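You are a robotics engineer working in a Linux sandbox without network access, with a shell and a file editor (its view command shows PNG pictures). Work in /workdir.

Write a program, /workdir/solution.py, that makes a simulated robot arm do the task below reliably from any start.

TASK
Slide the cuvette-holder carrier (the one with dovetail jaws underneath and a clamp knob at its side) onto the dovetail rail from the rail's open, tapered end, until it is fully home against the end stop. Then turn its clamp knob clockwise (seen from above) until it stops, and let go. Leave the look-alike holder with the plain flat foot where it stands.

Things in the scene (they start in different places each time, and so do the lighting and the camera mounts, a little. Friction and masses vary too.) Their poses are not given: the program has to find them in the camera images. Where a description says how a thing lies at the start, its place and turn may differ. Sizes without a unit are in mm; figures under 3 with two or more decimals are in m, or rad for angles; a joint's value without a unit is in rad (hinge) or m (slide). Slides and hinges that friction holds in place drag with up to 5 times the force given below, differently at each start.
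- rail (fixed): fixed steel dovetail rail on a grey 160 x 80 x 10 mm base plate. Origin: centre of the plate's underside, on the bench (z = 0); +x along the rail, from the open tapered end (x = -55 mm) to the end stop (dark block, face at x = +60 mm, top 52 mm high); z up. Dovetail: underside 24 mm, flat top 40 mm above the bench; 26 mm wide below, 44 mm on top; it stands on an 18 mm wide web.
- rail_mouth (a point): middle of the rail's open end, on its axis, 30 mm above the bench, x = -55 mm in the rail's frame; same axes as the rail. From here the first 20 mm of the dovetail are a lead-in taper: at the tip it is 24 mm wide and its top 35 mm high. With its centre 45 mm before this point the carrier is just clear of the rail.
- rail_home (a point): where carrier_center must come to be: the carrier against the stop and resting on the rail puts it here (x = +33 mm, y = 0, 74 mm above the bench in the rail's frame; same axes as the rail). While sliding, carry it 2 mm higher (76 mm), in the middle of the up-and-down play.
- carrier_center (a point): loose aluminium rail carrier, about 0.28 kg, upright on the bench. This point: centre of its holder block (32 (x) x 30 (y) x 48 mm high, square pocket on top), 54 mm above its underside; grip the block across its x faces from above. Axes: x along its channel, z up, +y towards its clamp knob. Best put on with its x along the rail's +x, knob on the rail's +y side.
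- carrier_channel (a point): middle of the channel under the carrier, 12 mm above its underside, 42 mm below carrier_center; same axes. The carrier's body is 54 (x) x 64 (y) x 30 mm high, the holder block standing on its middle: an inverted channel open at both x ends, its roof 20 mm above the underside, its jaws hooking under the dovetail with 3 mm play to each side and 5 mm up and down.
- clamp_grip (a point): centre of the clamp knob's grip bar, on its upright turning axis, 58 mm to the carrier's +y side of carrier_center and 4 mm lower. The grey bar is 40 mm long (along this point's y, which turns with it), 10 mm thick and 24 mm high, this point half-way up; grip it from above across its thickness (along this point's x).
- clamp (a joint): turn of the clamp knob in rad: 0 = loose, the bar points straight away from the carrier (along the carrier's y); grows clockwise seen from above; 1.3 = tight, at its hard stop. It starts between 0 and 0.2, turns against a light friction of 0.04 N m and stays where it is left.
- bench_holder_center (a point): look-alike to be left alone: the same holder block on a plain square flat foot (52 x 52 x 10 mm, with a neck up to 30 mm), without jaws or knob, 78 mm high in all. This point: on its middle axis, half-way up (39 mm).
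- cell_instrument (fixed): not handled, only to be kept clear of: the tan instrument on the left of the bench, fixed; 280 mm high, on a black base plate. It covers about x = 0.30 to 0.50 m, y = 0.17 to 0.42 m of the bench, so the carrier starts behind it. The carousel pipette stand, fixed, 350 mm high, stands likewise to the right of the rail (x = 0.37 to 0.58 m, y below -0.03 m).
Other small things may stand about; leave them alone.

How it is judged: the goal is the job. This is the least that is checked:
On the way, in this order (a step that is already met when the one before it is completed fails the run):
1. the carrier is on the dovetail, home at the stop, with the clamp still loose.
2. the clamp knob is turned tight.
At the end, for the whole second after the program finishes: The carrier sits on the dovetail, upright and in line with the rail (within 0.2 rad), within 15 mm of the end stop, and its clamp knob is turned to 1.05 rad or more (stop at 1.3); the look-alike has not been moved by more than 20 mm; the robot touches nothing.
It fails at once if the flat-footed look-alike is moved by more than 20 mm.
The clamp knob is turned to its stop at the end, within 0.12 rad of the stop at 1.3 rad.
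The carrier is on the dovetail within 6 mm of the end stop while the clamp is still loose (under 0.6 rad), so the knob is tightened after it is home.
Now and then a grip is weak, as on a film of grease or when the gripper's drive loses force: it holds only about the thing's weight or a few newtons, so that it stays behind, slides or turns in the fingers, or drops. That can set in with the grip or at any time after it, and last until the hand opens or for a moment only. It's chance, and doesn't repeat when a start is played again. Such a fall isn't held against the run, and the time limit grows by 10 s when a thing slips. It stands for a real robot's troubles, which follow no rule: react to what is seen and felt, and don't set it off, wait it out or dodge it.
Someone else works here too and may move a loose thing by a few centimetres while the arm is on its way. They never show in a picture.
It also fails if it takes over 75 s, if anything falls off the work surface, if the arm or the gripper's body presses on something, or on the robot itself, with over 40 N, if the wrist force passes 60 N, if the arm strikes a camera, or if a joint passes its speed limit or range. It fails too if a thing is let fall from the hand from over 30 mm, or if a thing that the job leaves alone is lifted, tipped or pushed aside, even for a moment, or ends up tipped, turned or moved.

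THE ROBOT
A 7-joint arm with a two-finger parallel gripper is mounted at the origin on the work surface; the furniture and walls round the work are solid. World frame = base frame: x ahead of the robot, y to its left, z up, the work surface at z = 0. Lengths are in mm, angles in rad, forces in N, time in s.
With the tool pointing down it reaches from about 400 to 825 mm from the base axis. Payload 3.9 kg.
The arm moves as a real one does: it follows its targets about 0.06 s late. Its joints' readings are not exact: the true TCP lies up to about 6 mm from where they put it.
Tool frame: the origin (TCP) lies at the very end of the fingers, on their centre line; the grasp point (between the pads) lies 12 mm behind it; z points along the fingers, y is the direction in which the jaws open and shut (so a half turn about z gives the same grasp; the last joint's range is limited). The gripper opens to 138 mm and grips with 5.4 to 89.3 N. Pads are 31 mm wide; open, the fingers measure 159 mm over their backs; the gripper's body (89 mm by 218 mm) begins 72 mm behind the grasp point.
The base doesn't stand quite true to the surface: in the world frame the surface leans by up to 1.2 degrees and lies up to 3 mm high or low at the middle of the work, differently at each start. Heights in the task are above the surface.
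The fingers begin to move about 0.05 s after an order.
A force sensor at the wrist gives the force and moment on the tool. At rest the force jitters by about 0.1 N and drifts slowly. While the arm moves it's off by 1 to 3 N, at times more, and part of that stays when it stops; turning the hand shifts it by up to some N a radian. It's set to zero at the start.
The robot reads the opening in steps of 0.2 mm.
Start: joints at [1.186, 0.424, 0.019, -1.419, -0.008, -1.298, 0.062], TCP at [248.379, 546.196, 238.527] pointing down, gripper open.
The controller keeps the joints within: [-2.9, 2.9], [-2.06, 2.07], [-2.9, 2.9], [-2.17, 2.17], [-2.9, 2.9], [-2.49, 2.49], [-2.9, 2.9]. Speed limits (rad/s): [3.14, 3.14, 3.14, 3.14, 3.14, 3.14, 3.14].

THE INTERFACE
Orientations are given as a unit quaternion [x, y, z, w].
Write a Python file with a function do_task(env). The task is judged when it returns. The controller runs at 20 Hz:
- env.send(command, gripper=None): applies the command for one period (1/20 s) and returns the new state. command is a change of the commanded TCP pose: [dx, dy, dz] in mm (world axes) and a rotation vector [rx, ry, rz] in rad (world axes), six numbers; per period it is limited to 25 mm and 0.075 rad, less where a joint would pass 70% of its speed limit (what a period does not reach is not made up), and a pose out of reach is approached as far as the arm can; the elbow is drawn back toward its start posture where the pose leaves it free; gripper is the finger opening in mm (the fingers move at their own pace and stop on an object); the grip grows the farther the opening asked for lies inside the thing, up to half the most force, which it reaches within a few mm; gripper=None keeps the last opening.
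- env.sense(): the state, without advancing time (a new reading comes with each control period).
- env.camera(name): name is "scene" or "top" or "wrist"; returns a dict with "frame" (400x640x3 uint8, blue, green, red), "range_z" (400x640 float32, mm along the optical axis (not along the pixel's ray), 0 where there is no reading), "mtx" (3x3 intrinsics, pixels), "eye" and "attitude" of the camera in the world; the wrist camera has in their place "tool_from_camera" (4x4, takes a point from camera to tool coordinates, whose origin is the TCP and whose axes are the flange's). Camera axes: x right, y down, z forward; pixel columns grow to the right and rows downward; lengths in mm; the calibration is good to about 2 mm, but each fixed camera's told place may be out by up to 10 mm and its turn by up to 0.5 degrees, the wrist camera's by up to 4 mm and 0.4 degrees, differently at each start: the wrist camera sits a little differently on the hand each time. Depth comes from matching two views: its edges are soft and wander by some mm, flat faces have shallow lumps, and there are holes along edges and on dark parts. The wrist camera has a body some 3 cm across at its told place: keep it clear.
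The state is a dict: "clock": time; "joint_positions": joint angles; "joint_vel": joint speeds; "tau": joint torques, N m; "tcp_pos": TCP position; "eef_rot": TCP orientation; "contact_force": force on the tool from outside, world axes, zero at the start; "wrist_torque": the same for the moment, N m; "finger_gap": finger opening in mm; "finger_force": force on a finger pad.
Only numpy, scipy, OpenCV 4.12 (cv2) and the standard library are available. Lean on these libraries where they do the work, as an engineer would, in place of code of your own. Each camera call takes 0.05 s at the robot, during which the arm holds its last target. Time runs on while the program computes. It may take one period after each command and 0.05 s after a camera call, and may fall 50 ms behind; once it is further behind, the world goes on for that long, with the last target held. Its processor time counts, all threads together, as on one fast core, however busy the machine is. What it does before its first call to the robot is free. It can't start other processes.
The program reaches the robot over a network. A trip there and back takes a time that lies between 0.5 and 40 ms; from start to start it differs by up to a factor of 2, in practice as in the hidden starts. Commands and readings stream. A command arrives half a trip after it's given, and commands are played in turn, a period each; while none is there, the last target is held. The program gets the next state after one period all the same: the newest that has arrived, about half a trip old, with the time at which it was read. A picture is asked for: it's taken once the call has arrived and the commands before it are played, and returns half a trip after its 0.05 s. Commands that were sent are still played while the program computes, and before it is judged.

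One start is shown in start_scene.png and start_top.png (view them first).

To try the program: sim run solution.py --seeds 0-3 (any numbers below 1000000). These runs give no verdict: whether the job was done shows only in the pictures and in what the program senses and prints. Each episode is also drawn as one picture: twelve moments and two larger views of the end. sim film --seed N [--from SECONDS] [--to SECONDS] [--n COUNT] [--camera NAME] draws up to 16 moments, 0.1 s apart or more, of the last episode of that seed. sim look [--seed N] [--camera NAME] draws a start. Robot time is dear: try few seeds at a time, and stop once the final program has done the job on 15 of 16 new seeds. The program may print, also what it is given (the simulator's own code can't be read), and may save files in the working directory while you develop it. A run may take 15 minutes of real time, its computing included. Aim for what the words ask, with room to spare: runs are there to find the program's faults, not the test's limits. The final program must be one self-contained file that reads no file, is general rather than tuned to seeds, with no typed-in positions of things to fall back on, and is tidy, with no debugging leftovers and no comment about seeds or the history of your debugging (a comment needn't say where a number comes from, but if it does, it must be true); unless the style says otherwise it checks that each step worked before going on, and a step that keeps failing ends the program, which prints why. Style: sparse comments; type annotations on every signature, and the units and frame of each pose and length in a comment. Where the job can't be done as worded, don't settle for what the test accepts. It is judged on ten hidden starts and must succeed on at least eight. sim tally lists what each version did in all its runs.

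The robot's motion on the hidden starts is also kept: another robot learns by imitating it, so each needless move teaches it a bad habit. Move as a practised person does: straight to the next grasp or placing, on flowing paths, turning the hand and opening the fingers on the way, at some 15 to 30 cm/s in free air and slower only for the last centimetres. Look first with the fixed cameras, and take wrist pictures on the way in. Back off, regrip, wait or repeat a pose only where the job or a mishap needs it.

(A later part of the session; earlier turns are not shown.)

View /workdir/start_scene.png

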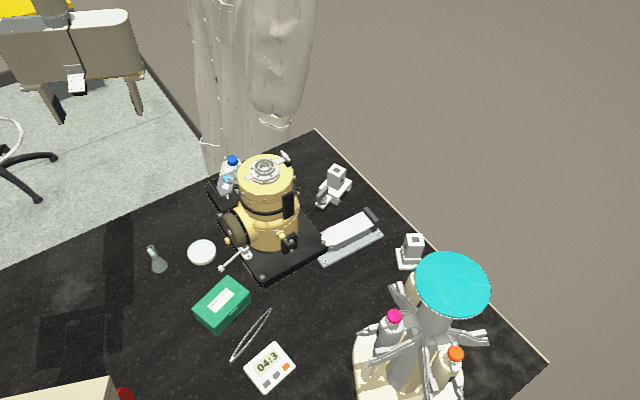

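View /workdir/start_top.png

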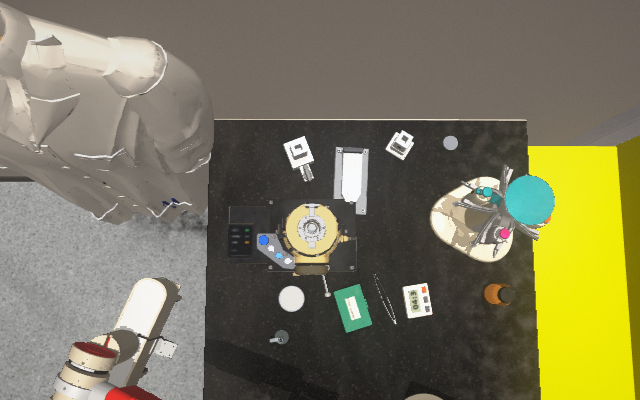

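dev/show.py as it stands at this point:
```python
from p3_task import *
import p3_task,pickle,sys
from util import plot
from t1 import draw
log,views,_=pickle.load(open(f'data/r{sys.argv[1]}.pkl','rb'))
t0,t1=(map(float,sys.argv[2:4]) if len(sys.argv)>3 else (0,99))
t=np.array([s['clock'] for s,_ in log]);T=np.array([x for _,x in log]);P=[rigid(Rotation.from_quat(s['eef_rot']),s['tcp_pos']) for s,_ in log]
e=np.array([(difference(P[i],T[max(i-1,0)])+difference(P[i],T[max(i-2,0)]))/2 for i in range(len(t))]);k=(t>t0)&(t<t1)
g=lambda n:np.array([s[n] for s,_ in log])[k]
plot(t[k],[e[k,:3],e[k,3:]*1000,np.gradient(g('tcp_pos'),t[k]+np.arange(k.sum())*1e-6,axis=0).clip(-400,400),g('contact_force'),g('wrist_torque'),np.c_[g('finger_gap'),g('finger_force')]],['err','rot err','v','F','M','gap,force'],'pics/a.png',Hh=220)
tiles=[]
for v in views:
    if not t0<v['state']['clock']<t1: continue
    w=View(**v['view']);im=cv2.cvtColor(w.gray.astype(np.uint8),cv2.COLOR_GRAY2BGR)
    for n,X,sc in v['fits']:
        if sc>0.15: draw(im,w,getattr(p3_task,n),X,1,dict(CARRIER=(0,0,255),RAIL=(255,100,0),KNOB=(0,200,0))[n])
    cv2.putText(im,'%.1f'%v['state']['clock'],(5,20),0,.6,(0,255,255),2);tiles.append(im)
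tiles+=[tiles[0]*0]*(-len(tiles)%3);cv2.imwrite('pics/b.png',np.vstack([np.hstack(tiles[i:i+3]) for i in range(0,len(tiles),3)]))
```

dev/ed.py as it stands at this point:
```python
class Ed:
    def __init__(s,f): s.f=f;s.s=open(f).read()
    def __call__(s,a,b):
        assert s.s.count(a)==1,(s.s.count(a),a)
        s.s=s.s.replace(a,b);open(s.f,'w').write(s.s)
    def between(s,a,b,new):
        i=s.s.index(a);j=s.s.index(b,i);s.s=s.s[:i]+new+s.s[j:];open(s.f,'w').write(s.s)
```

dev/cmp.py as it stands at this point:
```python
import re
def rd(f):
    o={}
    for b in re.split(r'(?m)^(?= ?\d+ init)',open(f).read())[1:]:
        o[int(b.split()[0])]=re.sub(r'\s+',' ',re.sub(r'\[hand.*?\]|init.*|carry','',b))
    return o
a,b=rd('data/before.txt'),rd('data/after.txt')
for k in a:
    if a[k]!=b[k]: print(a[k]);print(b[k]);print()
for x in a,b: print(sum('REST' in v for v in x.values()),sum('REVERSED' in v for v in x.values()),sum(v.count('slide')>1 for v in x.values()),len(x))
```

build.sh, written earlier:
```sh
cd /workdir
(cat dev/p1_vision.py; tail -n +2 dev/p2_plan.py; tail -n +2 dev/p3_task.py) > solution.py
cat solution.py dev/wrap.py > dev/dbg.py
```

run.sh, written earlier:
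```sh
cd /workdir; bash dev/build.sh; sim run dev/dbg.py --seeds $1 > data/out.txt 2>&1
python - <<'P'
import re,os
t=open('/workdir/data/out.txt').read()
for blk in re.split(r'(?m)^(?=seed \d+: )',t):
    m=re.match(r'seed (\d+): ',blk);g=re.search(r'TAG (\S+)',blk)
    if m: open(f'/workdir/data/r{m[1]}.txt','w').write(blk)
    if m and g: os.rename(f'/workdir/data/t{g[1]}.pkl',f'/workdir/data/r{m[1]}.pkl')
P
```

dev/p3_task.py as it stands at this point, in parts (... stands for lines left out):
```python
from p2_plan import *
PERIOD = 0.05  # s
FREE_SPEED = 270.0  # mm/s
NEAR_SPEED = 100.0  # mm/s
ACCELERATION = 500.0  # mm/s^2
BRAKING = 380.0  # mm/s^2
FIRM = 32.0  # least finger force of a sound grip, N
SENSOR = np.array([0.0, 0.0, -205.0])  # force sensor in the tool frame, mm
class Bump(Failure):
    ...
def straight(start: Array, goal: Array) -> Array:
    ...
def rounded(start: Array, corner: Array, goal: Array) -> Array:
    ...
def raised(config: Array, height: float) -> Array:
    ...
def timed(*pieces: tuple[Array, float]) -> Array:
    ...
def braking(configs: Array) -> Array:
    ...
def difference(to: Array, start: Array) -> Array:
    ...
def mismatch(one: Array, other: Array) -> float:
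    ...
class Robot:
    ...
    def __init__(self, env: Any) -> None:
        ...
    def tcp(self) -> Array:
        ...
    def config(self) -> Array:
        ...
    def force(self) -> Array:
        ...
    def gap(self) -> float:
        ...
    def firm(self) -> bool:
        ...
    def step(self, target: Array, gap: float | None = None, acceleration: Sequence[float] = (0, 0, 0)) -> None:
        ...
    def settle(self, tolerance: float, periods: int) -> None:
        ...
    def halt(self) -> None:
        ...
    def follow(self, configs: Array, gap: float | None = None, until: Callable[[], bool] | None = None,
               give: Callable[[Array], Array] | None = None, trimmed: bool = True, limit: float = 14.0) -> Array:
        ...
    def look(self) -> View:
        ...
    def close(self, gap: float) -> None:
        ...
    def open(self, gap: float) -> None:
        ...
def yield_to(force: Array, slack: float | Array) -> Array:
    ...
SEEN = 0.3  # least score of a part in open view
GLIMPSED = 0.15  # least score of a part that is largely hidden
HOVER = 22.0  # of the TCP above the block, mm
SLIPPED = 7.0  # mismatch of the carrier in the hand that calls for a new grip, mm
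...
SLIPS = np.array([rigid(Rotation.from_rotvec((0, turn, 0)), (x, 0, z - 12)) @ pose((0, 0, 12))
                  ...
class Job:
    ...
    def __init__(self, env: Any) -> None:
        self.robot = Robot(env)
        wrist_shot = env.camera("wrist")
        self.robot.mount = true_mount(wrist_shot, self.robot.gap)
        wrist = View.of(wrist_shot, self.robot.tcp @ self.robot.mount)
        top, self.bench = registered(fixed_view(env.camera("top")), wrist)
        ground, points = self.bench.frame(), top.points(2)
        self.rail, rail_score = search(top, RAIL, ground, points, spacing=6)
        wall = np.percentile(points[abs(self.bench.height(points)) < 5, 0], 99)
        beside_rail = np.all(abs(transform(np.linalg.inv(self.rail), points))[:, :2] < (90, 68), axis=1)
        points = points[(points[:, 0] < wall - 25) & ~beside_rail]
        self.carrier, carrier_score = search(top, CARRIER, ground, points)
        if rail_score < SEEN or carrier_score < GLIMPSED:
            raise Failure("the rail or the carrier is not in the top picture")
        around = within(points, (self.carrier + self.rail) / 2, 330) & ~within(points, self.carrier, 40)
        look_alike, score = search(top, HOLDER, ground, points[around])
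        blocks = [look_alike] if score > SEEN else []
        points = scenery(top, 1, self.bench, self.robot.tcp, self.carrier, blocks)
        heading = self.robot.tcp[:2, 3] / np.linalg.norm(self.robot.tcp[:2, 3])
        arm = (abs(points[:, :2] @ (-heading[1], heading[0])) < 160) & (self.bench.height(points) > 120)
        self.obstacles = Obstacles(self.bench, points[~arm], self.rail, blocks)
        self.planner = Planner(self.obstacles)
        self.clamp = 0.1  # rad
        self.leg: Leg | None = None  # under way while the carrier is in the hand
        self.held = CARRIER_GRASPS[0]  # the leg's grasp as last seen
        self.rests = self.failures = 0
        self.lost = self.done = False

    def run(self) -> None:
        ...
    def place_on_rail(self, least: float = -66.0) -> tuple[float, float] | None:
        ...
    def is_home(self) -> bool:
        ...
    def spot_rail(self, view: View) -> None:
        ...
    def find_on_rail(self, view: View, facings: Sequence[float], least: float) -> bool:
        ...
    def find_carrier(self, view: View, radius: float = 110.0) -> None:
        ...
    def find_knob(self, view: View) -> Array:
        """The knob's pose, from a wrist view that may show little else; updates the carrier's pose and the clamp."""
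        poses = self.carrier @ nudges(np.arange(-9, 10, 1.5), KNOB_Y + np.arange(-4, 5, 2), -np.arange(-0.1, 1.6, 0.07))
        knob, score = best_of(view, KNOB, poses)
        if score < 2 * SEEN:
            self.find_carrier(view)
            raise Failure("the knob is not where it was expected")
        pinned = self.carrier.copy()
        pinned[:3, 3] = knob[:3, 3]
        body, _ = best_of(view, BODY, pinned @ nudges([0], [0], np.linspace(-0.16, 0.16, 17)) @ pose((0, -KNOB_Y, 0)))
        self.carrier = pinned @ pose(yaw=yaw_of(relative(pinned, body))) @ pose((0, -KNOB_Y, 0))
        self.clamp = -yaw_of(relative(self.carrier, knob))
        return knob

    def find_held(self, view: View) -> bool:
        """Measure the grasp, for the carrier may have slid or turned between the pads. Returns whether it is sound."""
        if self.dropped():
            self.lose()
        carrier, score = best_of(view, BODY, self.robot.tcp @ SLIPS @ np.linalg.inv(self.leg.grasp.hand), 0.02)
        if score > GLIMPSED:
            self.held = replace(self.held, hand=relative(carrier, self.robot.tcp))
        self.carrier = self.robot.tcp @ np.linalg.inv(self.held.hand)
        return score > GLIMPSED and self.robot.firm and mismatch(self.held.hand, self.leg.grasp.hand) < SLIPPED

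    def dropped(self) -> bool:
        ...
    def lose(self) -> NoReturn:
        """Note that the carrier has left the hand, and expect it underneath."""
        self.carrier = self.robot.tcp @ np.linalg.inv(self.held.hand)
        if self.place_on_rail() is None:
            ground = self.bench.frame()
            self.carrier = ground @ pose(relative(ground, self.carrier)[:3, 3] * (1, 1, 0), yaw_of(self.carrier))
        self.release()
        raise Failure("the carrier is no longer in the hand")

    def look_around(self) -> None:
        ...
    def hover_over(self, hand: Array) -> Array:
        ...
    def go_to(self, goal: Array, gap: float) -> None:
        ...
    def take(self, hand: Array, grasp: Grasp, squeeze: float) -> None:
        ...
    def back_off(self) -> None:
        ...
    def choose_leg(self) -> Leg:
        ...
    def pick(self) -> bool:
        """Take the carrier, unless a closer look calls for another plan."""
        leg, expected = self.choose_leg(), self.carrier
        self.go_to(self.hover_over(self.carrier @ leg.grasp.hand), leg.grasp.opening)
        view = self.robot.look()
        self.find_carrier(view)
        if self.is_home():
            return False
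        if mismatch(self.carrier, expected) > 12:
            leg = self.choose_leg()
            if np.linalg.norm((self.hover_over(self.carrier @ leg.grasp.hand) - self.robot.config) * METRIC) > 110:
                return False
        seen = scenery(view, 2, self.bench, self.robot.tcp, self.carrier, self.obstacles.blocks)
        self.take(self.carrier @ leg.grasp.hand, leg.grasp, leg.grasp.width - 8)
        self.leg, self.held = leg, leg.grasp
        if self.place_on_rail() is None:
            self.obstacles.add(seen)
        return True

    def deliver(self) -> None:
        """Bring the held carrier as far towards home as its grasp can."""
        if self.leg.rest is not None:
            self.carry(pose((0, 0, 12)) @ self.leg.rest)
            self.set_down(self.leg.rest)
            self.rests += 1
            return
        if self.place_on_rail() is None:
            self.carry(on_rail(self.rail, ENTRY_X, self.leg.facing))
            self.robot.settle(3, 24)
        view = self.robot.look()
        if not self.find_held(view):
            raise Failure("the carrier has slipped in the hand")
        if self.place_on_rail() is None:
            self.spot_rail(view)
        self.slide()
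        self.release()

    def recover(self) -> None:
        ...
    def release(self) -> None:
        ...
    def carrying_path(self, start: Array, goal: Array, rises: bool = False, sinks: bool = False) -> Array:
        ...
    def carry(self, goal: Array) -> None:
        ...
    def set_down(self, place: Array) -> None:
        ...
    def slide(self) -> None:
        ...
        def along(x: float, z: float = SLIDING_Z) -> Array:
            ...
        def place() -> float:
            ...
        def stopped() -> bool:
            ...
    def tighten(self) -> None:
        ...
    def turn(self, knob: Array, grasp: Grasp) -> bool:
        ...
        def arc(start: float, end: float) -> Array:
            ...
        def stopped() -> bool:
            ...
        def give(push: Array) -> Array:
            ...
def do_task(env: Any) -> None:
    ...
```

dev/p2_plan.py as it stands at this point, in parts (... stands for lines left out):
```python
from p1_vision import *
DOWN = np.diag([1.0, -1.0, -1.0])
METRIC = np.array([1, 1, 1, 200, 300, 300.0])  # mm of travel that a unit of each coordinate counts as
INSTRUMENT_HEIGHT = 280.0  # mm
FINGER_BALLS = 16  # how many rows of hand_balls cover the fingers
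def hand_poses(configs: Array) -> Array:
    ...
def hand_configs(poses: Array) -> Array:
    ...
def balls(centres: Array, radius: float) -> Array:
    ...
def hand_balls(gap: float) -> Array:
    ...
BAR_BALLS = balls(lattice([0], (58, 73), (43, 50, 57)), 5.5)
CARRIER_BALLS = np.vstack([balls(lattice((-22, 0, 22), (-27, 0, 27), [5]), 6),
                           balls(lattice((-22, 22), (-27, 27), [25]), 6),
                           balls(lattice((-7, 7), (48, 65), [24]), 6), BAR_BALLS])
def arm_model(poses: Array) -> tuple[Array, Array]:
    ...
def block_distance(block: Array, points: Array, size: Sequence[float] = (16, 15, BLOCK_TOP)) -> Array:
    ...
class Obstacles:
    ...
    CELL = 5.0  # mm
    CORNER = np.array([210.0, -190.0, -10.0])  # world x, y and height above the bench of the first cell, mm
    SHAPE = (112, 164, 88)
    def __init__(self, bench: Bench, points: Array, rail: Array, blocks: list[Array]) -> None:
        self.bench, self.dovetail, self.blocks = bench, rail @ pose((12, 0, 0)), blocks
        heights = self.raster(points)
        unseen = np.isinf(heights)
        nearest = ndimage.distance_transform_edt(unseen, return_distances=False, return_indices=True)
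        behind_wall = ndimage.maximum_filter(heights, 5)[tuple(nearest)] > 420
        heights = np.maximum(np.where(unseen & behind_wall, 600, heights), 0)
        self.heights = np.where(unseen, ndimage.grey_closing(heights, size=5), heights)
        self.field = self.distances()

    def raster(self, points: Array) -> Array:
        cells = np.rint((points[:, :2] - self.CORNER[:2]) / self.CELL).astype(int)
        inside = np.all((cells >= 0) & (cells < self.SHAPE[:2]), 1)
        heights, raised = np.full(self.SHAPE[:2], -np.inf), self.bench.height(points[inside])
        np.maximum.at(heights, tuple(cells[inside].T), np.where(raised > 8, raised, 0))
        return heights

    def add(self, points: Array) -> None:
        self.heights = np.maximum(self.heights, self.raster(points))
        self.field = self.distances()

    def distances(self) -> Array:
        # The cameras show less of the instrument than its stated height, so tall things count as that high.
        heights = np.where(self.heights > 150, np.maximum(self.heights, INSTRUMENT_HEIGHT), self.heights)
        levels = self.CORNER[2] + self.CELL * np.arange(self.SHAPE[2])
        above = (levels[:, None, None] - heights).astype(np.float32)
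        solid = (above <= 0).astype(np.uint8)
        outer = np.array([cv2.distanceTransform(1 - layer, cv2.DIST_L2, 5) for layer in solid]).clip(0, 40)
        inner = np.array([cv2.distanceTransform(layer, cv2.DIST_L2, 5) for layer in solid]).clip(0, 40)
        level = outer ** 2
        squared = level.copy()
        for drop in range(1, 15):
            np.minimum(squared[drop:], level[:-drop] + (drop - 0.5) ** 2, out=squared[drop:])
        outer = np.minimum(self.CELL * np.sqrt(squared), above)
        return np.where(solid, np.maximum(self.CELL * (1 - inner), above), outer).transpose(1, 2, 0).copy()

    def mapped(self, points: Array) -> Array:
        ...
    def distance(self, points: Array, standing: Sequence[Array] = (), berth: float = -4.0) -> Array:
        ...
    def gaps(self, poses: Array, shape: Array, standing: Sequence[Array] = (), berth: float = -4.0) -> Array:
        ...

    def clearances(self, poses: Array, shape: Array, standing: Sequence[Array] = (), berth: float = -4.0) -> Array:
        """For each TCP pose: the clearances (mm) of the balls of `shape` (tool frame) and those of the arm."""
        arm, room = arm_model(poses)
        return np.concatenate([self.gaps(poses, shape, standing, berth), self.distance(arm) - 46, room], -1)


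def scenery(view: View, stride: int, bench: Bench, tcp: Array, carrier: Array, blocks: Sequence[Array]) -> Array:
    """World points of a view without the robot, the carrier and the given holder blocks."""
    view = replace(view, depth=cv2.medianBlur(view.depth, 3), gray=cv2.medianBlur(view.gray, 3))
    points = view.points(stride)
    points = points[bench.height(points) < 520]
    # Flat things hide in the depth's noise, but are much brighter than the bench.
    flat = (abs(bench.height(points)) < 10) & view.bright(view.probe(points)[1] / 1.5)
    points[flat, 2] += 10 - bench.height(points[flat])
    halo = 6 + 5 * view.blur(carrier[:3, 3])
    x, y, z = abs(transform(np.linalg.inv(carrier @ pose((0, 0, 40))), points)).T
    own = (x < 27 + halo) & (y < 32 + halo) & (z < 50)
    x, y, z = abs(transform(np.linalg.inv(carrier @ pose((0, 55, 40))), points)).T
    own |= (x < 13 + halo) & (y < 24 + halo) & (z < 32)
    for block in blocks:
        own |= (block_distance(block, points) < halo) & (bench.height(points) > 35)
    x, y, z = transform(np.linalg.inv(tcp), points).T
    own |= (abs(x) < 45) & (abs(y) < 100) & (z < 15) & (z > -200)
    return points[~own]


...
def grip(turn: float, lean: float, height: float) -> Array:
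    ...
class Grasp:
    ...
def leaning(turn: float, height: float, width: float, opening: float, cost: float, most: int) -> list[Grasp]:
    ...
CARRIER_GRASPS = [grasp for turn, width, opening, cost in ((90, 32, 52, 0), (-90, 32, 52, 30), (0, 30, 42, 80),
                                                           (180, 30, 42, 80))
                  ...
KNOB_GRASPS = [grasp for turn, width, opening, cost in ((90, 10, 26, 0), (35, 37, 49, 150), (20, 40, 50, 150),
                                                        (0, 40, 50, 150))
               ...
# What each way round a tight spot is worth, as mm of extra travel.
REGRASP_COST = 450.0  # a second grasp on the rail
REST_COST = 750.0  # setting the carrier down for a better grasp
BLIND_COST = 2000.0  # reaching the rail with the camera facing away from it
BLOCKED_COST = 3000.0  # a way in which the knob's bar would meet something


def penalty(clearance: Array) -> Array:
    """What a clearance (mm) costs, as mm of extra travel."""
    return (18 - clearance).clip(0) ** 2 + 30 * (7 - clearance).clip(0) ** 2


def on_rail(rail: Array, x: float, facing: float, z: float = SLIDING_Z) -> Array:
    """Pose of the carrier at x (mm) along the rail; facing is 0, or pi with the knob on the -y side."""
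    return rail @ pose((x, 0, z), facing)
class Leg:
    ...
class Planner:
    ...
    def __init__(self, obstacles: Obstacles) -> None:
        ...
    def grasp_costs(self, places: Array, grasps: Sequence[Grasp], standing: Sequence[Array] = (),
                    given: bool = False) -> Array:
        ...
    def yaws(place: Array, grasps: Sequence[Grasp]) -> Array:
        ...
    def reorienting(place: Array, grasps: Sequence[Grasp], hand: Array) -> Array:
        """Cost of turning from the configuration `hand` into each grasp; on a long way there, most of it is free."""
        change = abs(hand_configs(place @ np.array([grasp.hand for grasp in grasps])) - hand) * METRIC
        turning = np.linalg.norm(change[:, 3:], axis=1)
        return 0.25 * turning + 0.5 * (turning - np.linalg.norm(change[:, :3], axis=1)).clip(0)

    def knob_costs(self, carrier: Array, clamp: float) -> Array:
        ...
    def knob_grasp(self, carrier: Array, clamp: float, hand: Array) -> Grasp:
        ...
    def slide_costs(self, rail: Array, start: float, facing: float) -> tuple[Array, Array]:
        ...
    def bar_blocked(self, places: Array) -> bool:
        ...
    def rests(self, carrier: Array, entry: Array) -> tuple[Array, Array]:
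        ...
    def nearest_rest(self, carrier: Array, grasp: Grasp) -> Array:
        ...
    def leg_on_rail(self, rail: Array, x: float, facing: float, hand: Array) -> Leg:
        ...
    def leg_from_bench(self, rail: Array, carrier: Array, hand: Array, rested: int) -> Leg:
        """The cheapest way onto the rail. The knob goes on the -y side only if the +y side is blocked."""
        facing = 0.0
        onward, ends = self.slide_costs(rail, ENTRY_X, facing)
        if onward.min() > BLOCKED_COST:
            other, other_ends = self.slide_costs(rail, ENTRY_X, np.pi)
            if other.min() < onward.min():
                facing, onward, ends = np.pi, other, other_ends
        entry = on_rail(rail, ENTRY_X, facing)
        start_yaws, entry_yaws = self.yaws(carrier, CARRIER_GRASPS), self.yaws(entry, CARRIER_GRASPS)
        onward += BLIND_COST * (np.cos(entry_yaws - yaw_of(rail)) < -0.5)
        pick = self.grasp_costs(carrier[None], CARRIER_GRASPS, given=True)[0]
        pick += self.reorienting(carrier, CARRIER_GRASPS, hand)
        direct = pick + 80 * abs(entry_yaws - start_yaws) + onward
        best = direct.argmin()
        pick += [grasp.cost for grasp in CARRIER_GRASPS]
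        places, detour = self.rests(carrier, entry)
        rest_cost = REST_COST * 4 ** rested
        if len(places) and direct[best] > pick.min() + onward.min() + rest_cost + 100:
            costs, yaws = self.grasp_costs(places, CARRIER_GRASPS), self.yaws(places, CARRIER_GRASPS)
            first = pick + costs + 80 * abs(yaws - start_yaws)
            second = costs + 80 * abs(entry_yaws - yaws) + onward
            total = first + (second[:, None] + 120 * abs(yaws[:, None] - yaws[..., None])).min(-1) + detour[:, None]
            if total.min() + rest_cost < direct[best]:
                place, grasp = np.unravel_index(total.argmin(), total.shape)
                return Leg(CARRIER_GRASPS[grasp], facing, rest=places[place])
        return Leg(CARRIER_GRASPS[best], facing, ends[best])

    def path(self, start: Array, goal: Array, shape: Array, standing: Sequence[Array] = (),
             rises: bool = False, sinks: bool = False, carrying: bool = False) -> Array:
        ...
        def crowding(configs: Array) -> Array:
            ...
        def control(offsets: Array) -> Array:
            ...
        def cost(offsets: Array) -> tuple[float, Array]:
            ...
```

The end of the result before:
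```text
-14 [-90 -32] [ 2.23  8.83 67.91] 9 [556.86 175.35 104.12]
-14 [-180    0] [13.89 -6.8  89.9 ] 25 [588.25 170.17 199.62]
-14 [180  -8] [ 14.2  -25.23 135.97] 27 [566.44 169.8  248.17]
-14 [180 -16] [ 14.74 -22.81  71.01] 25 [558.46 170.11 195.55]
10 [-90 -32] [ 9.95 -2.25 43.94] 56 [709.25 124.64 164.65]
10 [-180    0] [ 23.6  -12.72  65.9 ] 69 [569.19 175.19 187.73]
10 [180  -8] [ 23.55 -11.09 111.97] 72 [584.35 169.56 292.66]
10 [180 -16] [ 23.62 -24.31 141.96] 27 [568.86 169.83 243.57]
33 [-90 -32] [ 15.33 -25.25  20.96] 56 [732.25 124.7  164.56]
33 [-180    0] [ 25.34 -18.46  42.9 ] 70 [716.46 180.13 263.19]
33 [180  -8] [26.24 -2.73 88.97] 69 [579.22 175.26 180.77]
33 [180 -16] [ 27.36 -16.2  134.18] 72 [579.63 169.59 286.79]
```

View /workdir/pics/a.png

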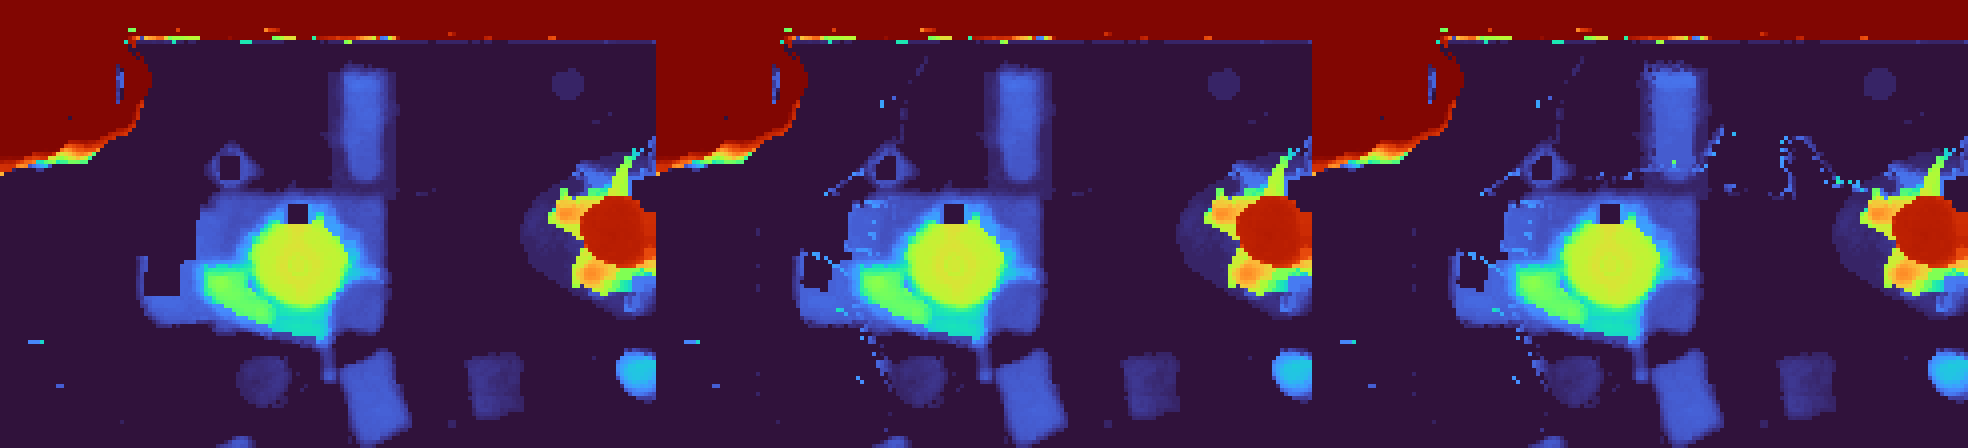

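```bash
cd /workdir; export OMP_NUM_THREADS=1; python dev/show.py 205 30 38; python - <<'E'
import cv2
im=cv2.imread('pics/b.png')[:400,640:1280];cv2.imwrite('pics/b.png',cv2.resize(im[80:360,140:500],None,fx=3,fy=3,interpolation=cv2.INTER_CUBIC))
E
```

View /workdir/pics/b.png

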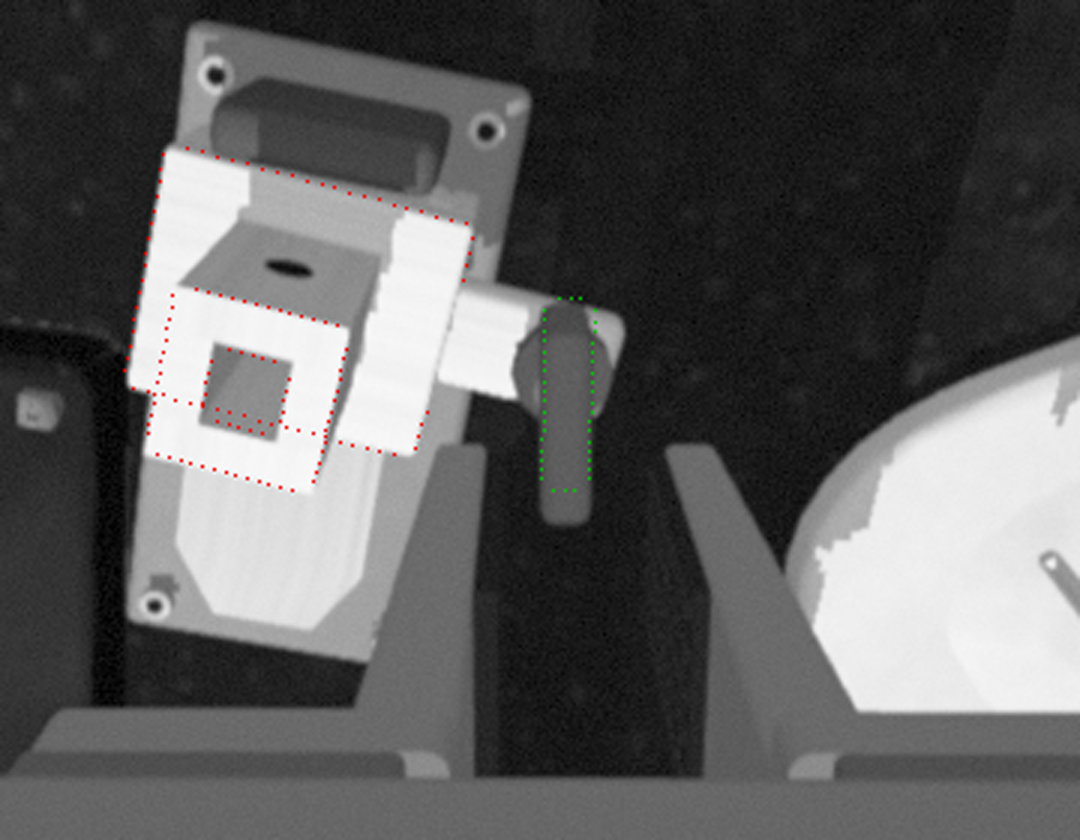

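```bash
cd /workdir/dev; export OMP_NUM_THREADS=1 OPENBLAS_NUM_THREADS=1; python - <<'E'
from ed import Ed
r=Ed('p3_task.py')
r.between("        body, _ = best_of(view, BODY, pinned","    def find_held",'''        poses = pinned @ nudges([0], [0], np.linspace(-0.16, 0.16, 17)) @ pose((0, -KNOB_Y, 0))
        body, score = best_of(view, BODY, poses)
        if score > 2 * SEEN:
            pinned[:3, 3] = transform(body, np.array([0, KNOB_Y, 0]))
        self.carrier = pinned @ pose(yaw=yaw_of(relative(pinned, body))) @ pose((0, -KNOB_Y, 0))
        self.clamp = -yaw_of(relative(self.carrier, knob))
        return self.carrier @ pose((0, KNOB_Y, 0), -self.clamp)

''')
r('''        view = self.robot.look()
        self.find_carrier(view)
        if self.is_home():''','''        self.find_carrier(self.robot.look())
        if self.is_home():''')
r('''        seen = scenery(view, 2, self.bench, self.robot.tcp, self.carrier, self.obstacles.blocks)
''','')
r('''        if self.place_on_rail() is None:
            self.obstacles.add(seen)
''','')
r('''        points = scenery(top, 1, self.bench, self.robot.tcp, self.carrier, blocks)
        heading = self.robot.tcp[:2, 3] / np.linalg.norm(self.robot.tcp[:2, 3])
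        arm = (abs(points[:, :2] @ (-heading[1], heading[0])) < 160) & (self.bench.height(points) > 120)
        self.obstacles = Obstacles(self.bench, points[~arm], self.rail, blocks)
''','''        points = scenery(top, self.bench, self.robot.tcp, self.carrier, blocks)
        self.obstacles = Obstacles(self.bench, points, self.rail, blocks)
''')
r('''            if np.linalg.norm((self.hover_over(self.carrier @ leg.grasp.hand) - self.robot.config) * METRIC) > 110:''','''            if np.linalg.norm((self.hover_over(self.carrier @ leg.grasp.hand) - self.robot.config) * METRIC) > NUDGE:''')
r=Ed('p2_plan.py')
r.between('    def add(self','    def distances','')
r('''        self.heights = np.where(unseen, ndimage.grey_closing(heights, size=5), heights)
        self.field = self.distances()''','''        self.field = self.distances(np.where(unseen, ndimage.grey_closing(heights, size=5), heights))''')
r('''    def distances(self) -> Array:
''','''    def distances(self, heights: Array) -> Array:
        """Signed distance (mm) from a height map, on the grid."""
''')
r('np.where(self.heights > 150, np.maximum(self.heights, INSTRUMENT_HEIGHT), self.heights)','np.where(heights > 150, np.maximum(heights, INSTRUMENT_HEIGHT), heights)')
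r('''def scenery(view: View, stride: int, bench''','''def scenery(view: View, bench''')
r('"""World points of a view without the robot,','"""World points (mm) of the top view without the robot,')
r('view.points(stride)','view.points(1)')
r("halo = 6 + 5 * view.blur(carrier[:3, 3])","halo = 11  # by which the depth smears a part, mm")
r('''    own |= (abs(x) < 45) & (abs(y) < 100) & (z < 15) & (z > -200)
''','''    own |= (abs(x) < 45) & (abs(y) < 100) & (z < 15) & (z > -200)
    heading = tcp[:2, 3] / np.linalg.norm(tcp[:2, 3])
    own |= (abs(points[:, :2] @ (-heading[1], heading[0])) < 160) & (bench.height(points) > 120)
''')
r('''        return 0.25 * turning + 0.5 * (turning - np.linalg.norm(change[:, :3], axis=1)).clip(0)''','''        extra = (turning - np.linalg.norm(change[:, :3], axis=1)).clip(0)
        return 0.25 * turning + 0.5 * extra''')
r('''        pick += self.reorienting(carrier, CARRIER_GRASPS, hand)
''','''        pick += self.reorienting(carrier, CARRIER_GRASPS, hand)
        way = np.linalg.norm((hand_configs(carrier @ [grasp.hand for grasp in CARRIER_GRASPS]) - hand) * METRIC, axis=1)
        pick += REGRASP_COST * (way > NUDGE + 20)
''')
r('''

def penalty''','''NUDGE = 110.0  # longest move, mm, that a hovering hand makes without a new plan and picture


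def penalty''')
E
sed -i 's/^NUDGE = 110.0/\nNUDGE = 110.0/' p2_plan.py; grep -n -B7 -A4 '^NUDGE' p2_plan.py; cd ..; cp data/after.txt data/before.txt;  python dev/t8.py $(seq 0 68) 103 > data/after.txt 2>&1; python dev/cmp.py
```

```text
196-               for flip in (0, 180) for grasp in leaning(turn + flip, 58, width, opening, cost, 32)]
197-# What each way round a tight spot is worth, as mm of extra travel.
198-REGRASP_COST = 450.0  # a second grasp on the rail
199-REST_COST = 750.0  # setting the carrier down for a better grasp
200-BLIND_COST = 2000.0  # reaching the rail with the camera facing away from it
201-BLOCKED_COST = 3000.0  # a way in which the knob's bar would meet something
202-
203:NUDGE = 110.0  # longest move, mm, that a hovering hand makes without a new plan and picture
204-
205-
206-def penalty(clearance: Array) -> Array:
207-    """What a clearance (mm) costs, as mm of extra travel."""
35 24 17 70
35 24 17 70
```

```bash
cd /workdir; sed -i 's/^REGRASP_COST = 450.0  # a second grasp on the rail/REGRASP_COST = 450.0  # another approach to the carrier/' dev/p2_plan.py; bash dev/run.sh 205,208; python -m pyflakes solution.py; awk 'length>120{print FNR": "length}' solution.py; cat data/out.txt | cut -c1-170
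```

```text
seed 205: ran (31.67 s, 1.64 s of it while the program computed)
  peaks (forces smoothed over 0.04 s; joint_speed as a share of its limit): {'wrist_N': 9.23, 'joint_speed': 0.5}; upsets: ['carrier was moved 21 mm at 2.4 s']
  printed:
       0.00- 0.00 choose_leg [-90  16] end 33 facing 3.1 rest [583.22  -5.63] | carrier [537.8  238.7    7.35] yaw 2.020 tilt [-10.37  -2.34]
       0.00- 3.48 go_to 
       3.55- 3.55 find_carrier [537.56 219.24   5.39] yaw 2.008 tilt [-14.55  -1.14] rel [ 11.7  117.35  -1.95] yaw 2.086 tilt [-4.19  0.38] score 0.79 0.79
       3.55- 3.55 choose_leg [-180   40] end 33 facing 3.1 rest [623.09 184.64] | carrier [537.56 219.24   5.39] yaw 2.008 tilt [-14.55  -1.14]
       3.55- 3.55 choose_leg [-180   40] end 33 facing 3.1 rest [623.09 184.64] | carrier [537.56 219.24   5.39] yaw 2.008 tilt [-14.55  -1.14]
       3.55- 6.55 go_to 
       6.61- 6.61 find_carrier [537.41 215.22   3.65] yaw 2.011 tilt [-8.23  0.86] rel [ 11.85 113.33  -3.67] yaw 2.090 tilt [1.96 2.87] score 0.76 0.76
       6.61- 8.36 take [-180   40] gap 29.8 err [ 1.13 -2.97 -1.46] F [-0.2   0.19  0.34]
       8.98- 8.98 find_held True[-1.67  0.01 -1.51 -1.56  6.06 -4.14] score 0.65
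       8.36-11.23 carry 
      11.23-12.03 set_down 
      12.03-12.03 choose_leg [-90 -12] end 33 facing 3.1 rest None | carrier [623.09 184.64   8.18] yaw 0.960 tilt [-10.48  -1.94]
      12.03-15.82 go_to 
      15.88-15.88 find_carrier [622.19 189.84   7.06] yaw 0.935 tilt [-11.67  -3.13] rel [98.39 94.71 -1.1 ] yaw 1.014 tilt [-1.16 -1.38] score 0.71 0.71
      15.88-17.68 take [-90 -12] gap 31.9 err [-2.76  3.31 -0.74] F [-0.8  -0.41  0.81]
      18.33-18.33 find_held True[-0.08  3.98 -0.09  6.28 -3.79  7.21] score 0.63
      17.68-21.03 carry 
      21.80-21.80 find_held True[-0.27  3.98 -0.    0.55  2.87  6.28] score 0.63
      21.80-21.80 spot_rail [518.75 102.14   5.49] yaw -0.091 tilt [-10.8   -1.39] rel [-92.42   4.75  22.81] yaw -3.137 tilt [ 6.14 -0.68] score 0.63 0.75
      21.80-24.05 slide at [33.   -0.42 19.96] F [-5.64  1.01 -2.  ]
      24.25-26.00 go_to 
      26.06-26.06 find_knob clamp 0.163 [33.27 -0.36 19.31] yaw -3.141 tilt [0. 0.][-0.  0. -0.] score 0.95 0.90
      26.06-27.41 take [-90   4] gap 9.7 err [-0.01  0.45  0.48] F [ 0.49 -0.36 -0.02]
      27.41-29.26 turn felt True F [-3.9  -0.99  4.49] shift [ 6.83 -0.53  0.73]
      30.38-30.38 find_knob clamp 1.319 [32.03  0.96 19.59] yaw 3.056 tilt [0. 0.][0.   0.   0.01] score 1.00 0.79
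    Done: carrier 1.0 mm from home, 0.09 rad off line, knob on the -y side at 1.32 rad
    TAG 326.5406 end 30.375
seed 208: ran (35.93 s, 1.26 s of it while the program computed)
  peaks (forces smoothed over 0.04 s; joint_speed as a share of its limit): {'wrist_N': 17.95, 'joint_speed': 0.59}
  printed:
       0.00- 0.00 choose_leg [0 0] end 33 facing 3.1 rest [578.17  75.44] | carrier [485.61 417.35   8.31] yaw 1.470 tilt [ 4.57 -5.93]
       0.00- 3.04 go_to 
       3.11- 3.11 find_carrier [488.08 419.22   7.91] yaw 1.446 tilt [ -2.13 -13.06] rel [-109.75  245.64   -0.28] yaw 1.443 tilt [-6.32 -7.14] score 0.72 0.72
       3.11- 4.26 take [0 0] gap 29.8 err [0.05 0.23 0.37] F [-0.12  0.26  0.02]
       4.85- 4.85 find_held True[ 0.16  0.06 -0.19 -1.52  1.54 -4.06] score 0.43
       4.26- 7.70 carry 
       7.70- 8.25 set_down 
       8.25- 8.25 choose_leg [-90 -24] end -14 facing 3.1 rest None | carrier [578.17  75.44   5.75] yaw 1.470 tilt [ 4.36 -6.32]
       8.25-11.00 go_to 
      11.07-11.07 find_carrier [570.91  80.14   5.13] yaw 1.475 tilt [-3.46 -9.25] rel [-28.05 -93.72  -0.72] yaw 1.472 tilt [-7.63 -3.33] score 0.63 0.63
      11.07-12.37 take [-90 -24] gap 31.9 err [ 0.04 -0.07 -0.04] F [-0.43 -0.02 -0.09]
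      13.06-13.06 find_held True[ 0.2  -0.22 -0.08 -1.47 -1.73  4.26] score 0.71
      12.37-15.56 carry 
      15.72-15.72 find_held True[ 0.07 -0.14 -0.23 -0.93  0.12  1.58] score 0.74
      15.72-15.72 spot_rail [601.73 170.99   5.06] yaw 0.002 tilt [ 3.56 -5.86] rel [-90.48   4.95  23.16] yaw 3.134 tilt [ 4.01 -2.53] score 0.74 0.63
      15.72-17.12 slide at [-14.31  -0.47  20.6 ] F [ 0.65  0.87 -2.74]
      17.32-17.32 choose_leg [180 -12] end 33 facing 3.1 rest None | carrier [587.5  170.84  25.11] yaw -3.139 tilt [ 3.56 -5.86]
      17.32-20.41 go_to 
      20.48-20.48 find_carrier [586.58 170.94  27.28] yaw -3.140 tilt [ 3.63 -7.68] rel [-15.23   0.11  22.17] yaw 3.141 tilt [ 0.06 -1.82] score 0.68
      20.48-21.57 take [180 -12] gap 29.8 err [ 0.04  0.01 -1.22] F [-1.4   1.24  3.19]
      21.64-21.64 find_held True[ -0.31  -0.19  -0.15   2.6  -22.02   8.54] score 0.59
      21.64-22.79 slide at [33.   -0.15 21.08] F [-8.92  0.59 16.79]
      22.94-25.19 go_to 
      25.25-25.25 find_knob clamp 0.055 [32.47 -1.63 20.66] yaw 3.137 tilt [0. 0.][-0.    0.    0.03] score 0.98 0.76
      25.25-26.85 take [-145  -20] gap 36.1 err [-1.53 -0.7  -0.98] F [-2.18  0.12  1.3 ]
      26.85-28.65 turn felt True F [-7.88  4.43  6.89] shift [ 3.38 -3.99 -1.01]
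      29.82-29.82 find_knob clamp 1.145 [40.96  1.85 21.14] yaw 2.991 tilt [0. 0.][4.55 3.47 0.43] score 0.98 0.27
    29.8 s: the knob stands at 1.15 rad
      29.82-31.81 go_to 
      31.87-31.87 find_knob clamp 1.291 [32.44  0.3  20.58] yaw -3.137 tilt [0. 0.][-0.    0.    0.04] score 1.00 0.71
      31.87-33.12 take [-90 -12] gap 9.7 err [-0.23 -0.22  0.09] F [-0.32 -0.11  1.31]
      33.12-33.52 turn felt True F [-5.95 -2.49 10.66] shift [ 1.31  3.27 -0.56]
      34.63-34.63 find_knob clamp 1.289 [32.12  0.78 20.97] yaw 3.119 tilt [0. 0.][0.   0.   0.02] score 0.92 0.82
    Done: carrier 0.9 mm from home, 0.02 rad off line, knob on the -y side at 1.29 rad
    TAG 373.9035 end 34.6333
seed 205 drawn, picture: /workdir/pics/film_118_205.png
seed 208 drawn, picture: /workdir/pics/film_118_208.png
2 run
```

```bash
cd /workdir/dev; python - <<'E'
from ed import Ed
r=Ed('p3_task.py')
r('''        self.carrier = pinned @ pose(yaw=yaw_of(relative(pinned, body))) @ pose((0, -KNOB_Y, 0))
''','''        twist = np.arcsin(np.sin(2 * yaw_of(relative(self.rail, body)))) / 2
        turn = yaw_of(relative(pinned, body)) - twist + np.clip(twist, -PLAY, PLAY)
        self.carrier = pinned @ pose(yaw=turn) @ pose((0, -KNOB_Y, 0))
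''')
r('''HOVER = 22.0''','''PLAY = 0.115  # by which the carrier can twist on the dovetail, rad
HOVER = 22.0''')
r('''            self.spot_rail(view)
        self.slide()''','''            self.spot_rail(view)
        else:  # the carrier rests on the rail and so shows its height
            self.rail = self.rail @ pose((0, 0, relative(self.rail, self.carrier)[2, 3] - SEATED_Z))
        self.slide()''')
r("SEATED_Z + 0.5)","SEATED_Z + 1)")
E
cd ..; bash dev/build.sh; python -m pyflakes solution.py; awk 'length>120{print FNR": "length}' solution.py; sim run solution.py --seeds 300-304
```

```text
seed 300: ran (41.68 s, 2.03 s of it while the program computed)
  peaks (forces smoothed over 0.04 s; joint_speed as a share of its limit): {'wrist_N': 25.42, 'joint_speed': 0.48}; upsets: ['carrier was moved 15 mm at 3.2 s']
  printed:
    5.5 s: the carrier is not upright where it was expected
    11.5 s: unexpected contact of 20 N
    Done: carrier 0.7 mm from home, 0.05 rad off line, knob on the -y side at 1.32 rad
seed 301: ran (32.6 s, 1.39 s of it while the program computed)
  peaks (forces smoothed over 0.04 s; joint_speed as a share of its limit): {'wrist_N': 19.08, 'joint_speed': 0.41}; upsets: ['carrier was moved 23 mm at 2.2 s']
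  printed:
    Done: carrier 2.5 mm from home, 0.10 rad off line, knob on the +y side at 1.29 rad
seed 302: ran (20.92 s, 0.78 s of it while the program computed)
  peaks (forces smoothed over 0.04 s; joint_speed as a share of its limit): {'wrist_N': 9.31, 'joint_speed': 0.38}; upsets: ['carrier was moved 35 mm at 2.6 s']
  printed:
    Done: carrier 2.8 mm from home, 0.10 rad off line, knob on the +y side at 1.33 rad
seed 303: ran (18.97 s, 0.67 s of it while the program computed)
  peaks (forces smoothed over 0.04 s; joint_speed as a share of its limit): {'wrist_N': 7.53, 'joint_speed': 0.32}
  printed:
    Done: carrier 2.6 mm from home, 0.10 rad off line, knob on the +y side at 1.33 rad
seed 304: ran (21.08 s, 0.58 s of it while the program computed)
  peaks (forces smoothed over 0.04 s; joint_speed as a share of its limit): {'wrist_N': 6.89, 'joint_speed': 0.6}
  printed:
    Done: carrier 3.1 mm from home, 0.11 rad off line, knob on the +y side at 1.30 rad
seed 300 drawn, picture: /workdir/pics/film_123_300.png
seed 301 drawn, picture: /workdir/pics/film_123_301.png
seed 302 drawn, picture: /workdir/pics/film_123_302.png
seed 303 drawn, picture: /workdir/pics/film_123_303.png
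seed 304 drawn, picture: /workdir/pics/film_123_304.png
5 run
```

View /workdir/pics/film_123_300.png

```bash
cd /workdir; sim film --seed 300 --from 4 --to 15 --n 12 --camera wrist
```

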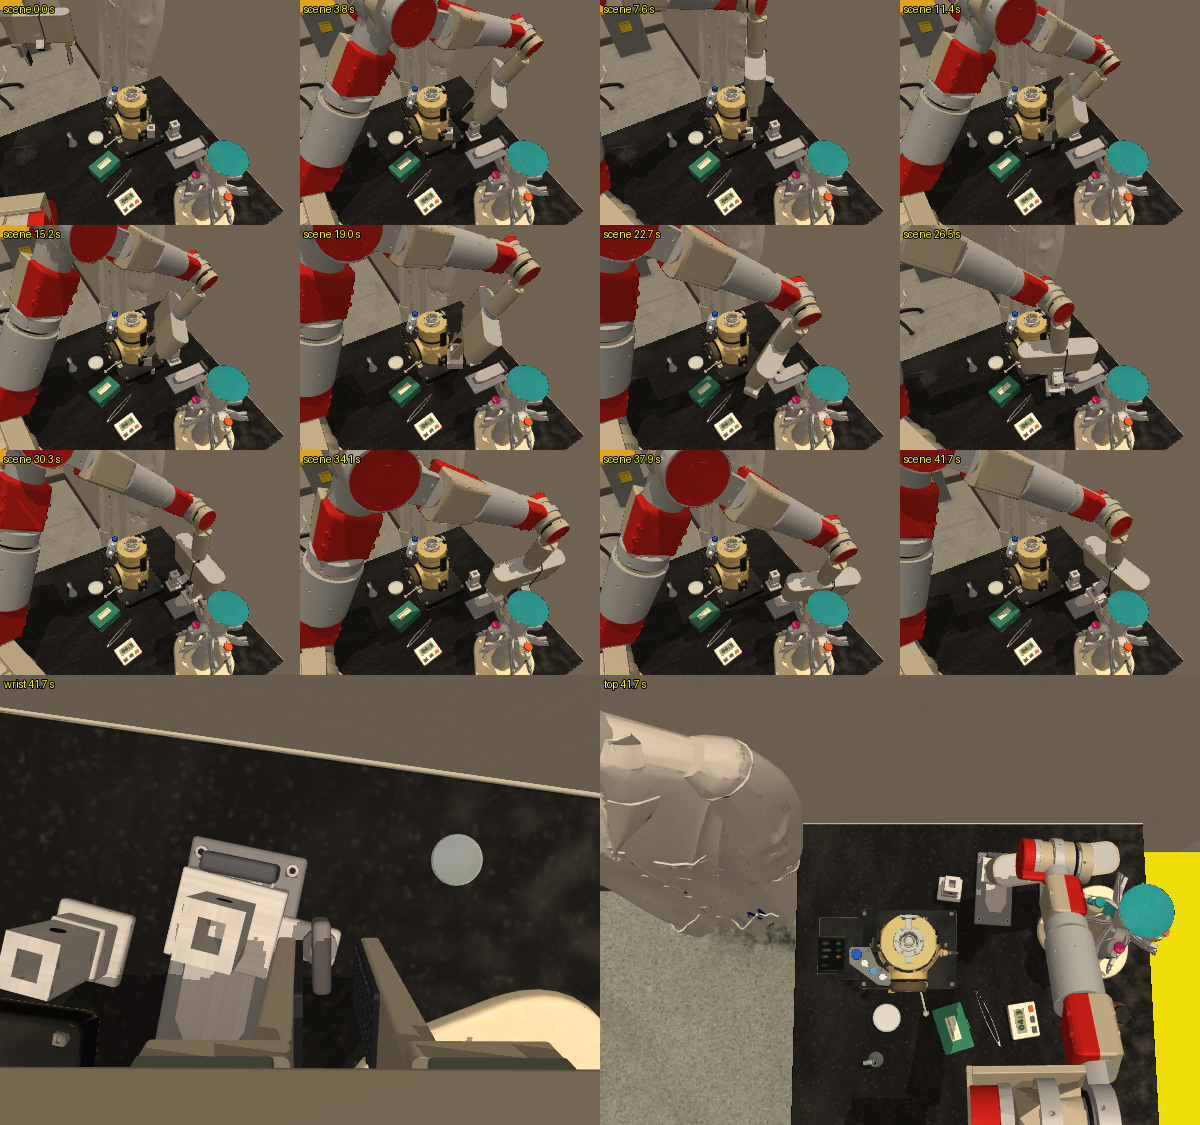

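```text
picture: /workdir/pics/part_2_300.png
```

View /workdir/pics/part_2_300.png

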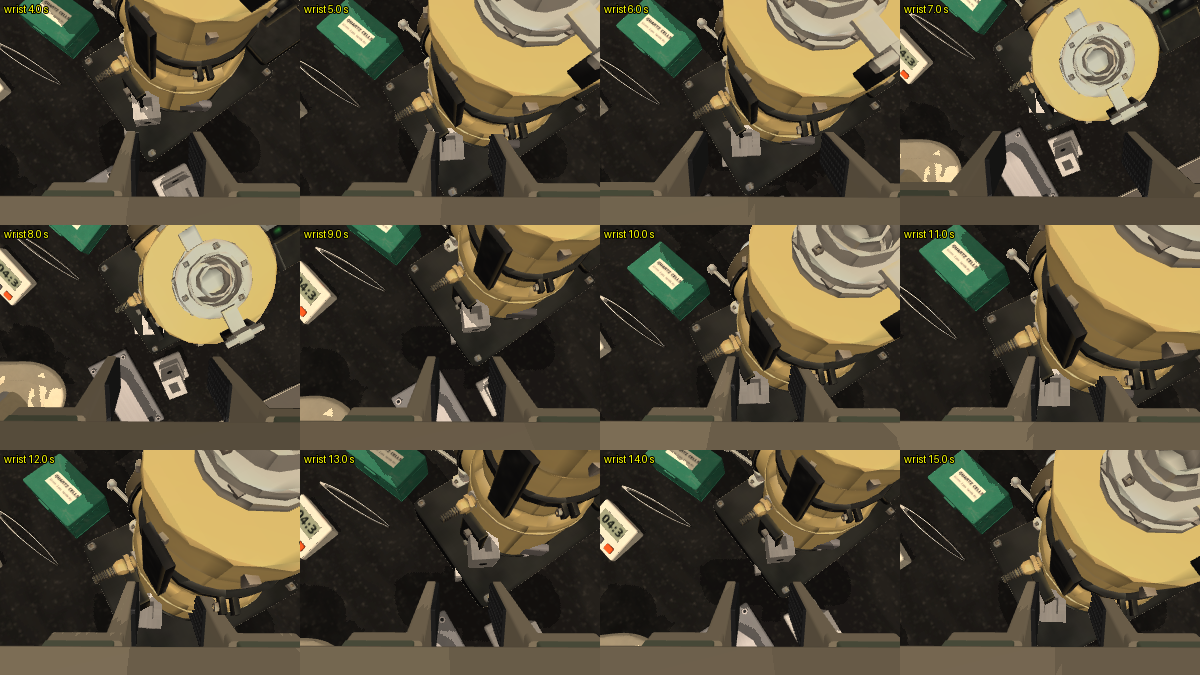

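```bash
cd /workdir; sim run solution.py --seeds 305-310
```

```text
seed 305: ran (20.69 s, 0.69 s of it while the program computed)
  peaks (forces smoothed over 0.04 s; joint_speed as a share of its limit): {'wrist_N': 8.19, 'joint_speed': 0.32}; upsets: ['carrier was moved 32 mm at 2.3 s']
  printed:
    Done: carrier 2.7 mm from home, 0.11 rad off line, knob on the +y side at 1.33 rad
seed 306: ran (34.58 s, 1.52 s of it while the program computed)
  peaks (forces smoothed over 0.04 s; joint_speed as a share of its limit): {'wrist_N': 15.86, 'joint_speed': 0.46}; upsets: ['carrier was moved 31 mm at 2.3 s']
  printed:
    Done: carrier 3.0 mm from home, 0.10 rad off line, knob on the +y side at 1.29 rad
seed 307: ran (22.57 s, 0.68 s of it while the program computed)
  peaks (forces smoothed over 0.04 s; joint_speed as a share of its limit): {'wrist_N': 7.62, 'joint_speed': 0.32}
  printed:
    Done: carrier 1.0 mm from home, 0.03 rad off line, knob on the -y side at 1.34 rad
seed 308: ran (27.76 s, 1.56 s of it while the program computed)
  peaks (forces smoothed over 0.04 s; joint_speed as a share of its limit): {'wrist_N': 16.23, 'joint_speed': 0.45}; upsets: ['carrier was moved 21 mm at 2.4 s']
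  printed:
    Done: carrier 4.1 mm from home, 0.08 rad off line, knob on the +y side at 1.31 rad
seed 309: ran (18.97 s, 0.76 s of it while the program computed)
  peaks (forces smoothed over 0.04 s; joint_speed as a share of its limit): {'wrist_N': 7.61, 'joint_speed': 0.37}
  printed:
    Done: carrier 2.6 mm from home, 0.09 rad off line, knob on the +y side at 1.32 rad
seed 310: ran (24.57 s, 1.42 s of it while the program computed)
  peaks (forces smoothed over 0.04 s; joint_speed as a share of its limit): {'wrist_N': 7.2, 'joint_speed': 0.82}
  printed:
    3.7 s: the carrier is not upright where it was expected
    6.6 s: the carrier is not upright where it was expected
    9.2 s: the carrier is not upright where it was expected
    12.6 s: the carrier is not upright where it was expected
    16.0 s: the carrier is not upright where it was expected
    19.9 s: the carrier is not upright where it was expected
    23.3 s: the carrier is not upright where it was expected
    Giving up: too many attempts
seed 305 drawn, picture: /workdir/pics/film_129_305.png
seed 306 drawn, picture: /workdir/pics/film_129_306.png
seed 307 drawn, picture: /workdir/pics/film_129_307.png
seed 308 drawn, picture: /workdir/pics/film_129_308.png
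seed 309 drawn, picture: /workdir/pics/film_129_309.png
seed 310 drawn, picture: /workdir/pics/film_129_310.png
6 run
```

View /workdir/pics/film_129_310.png

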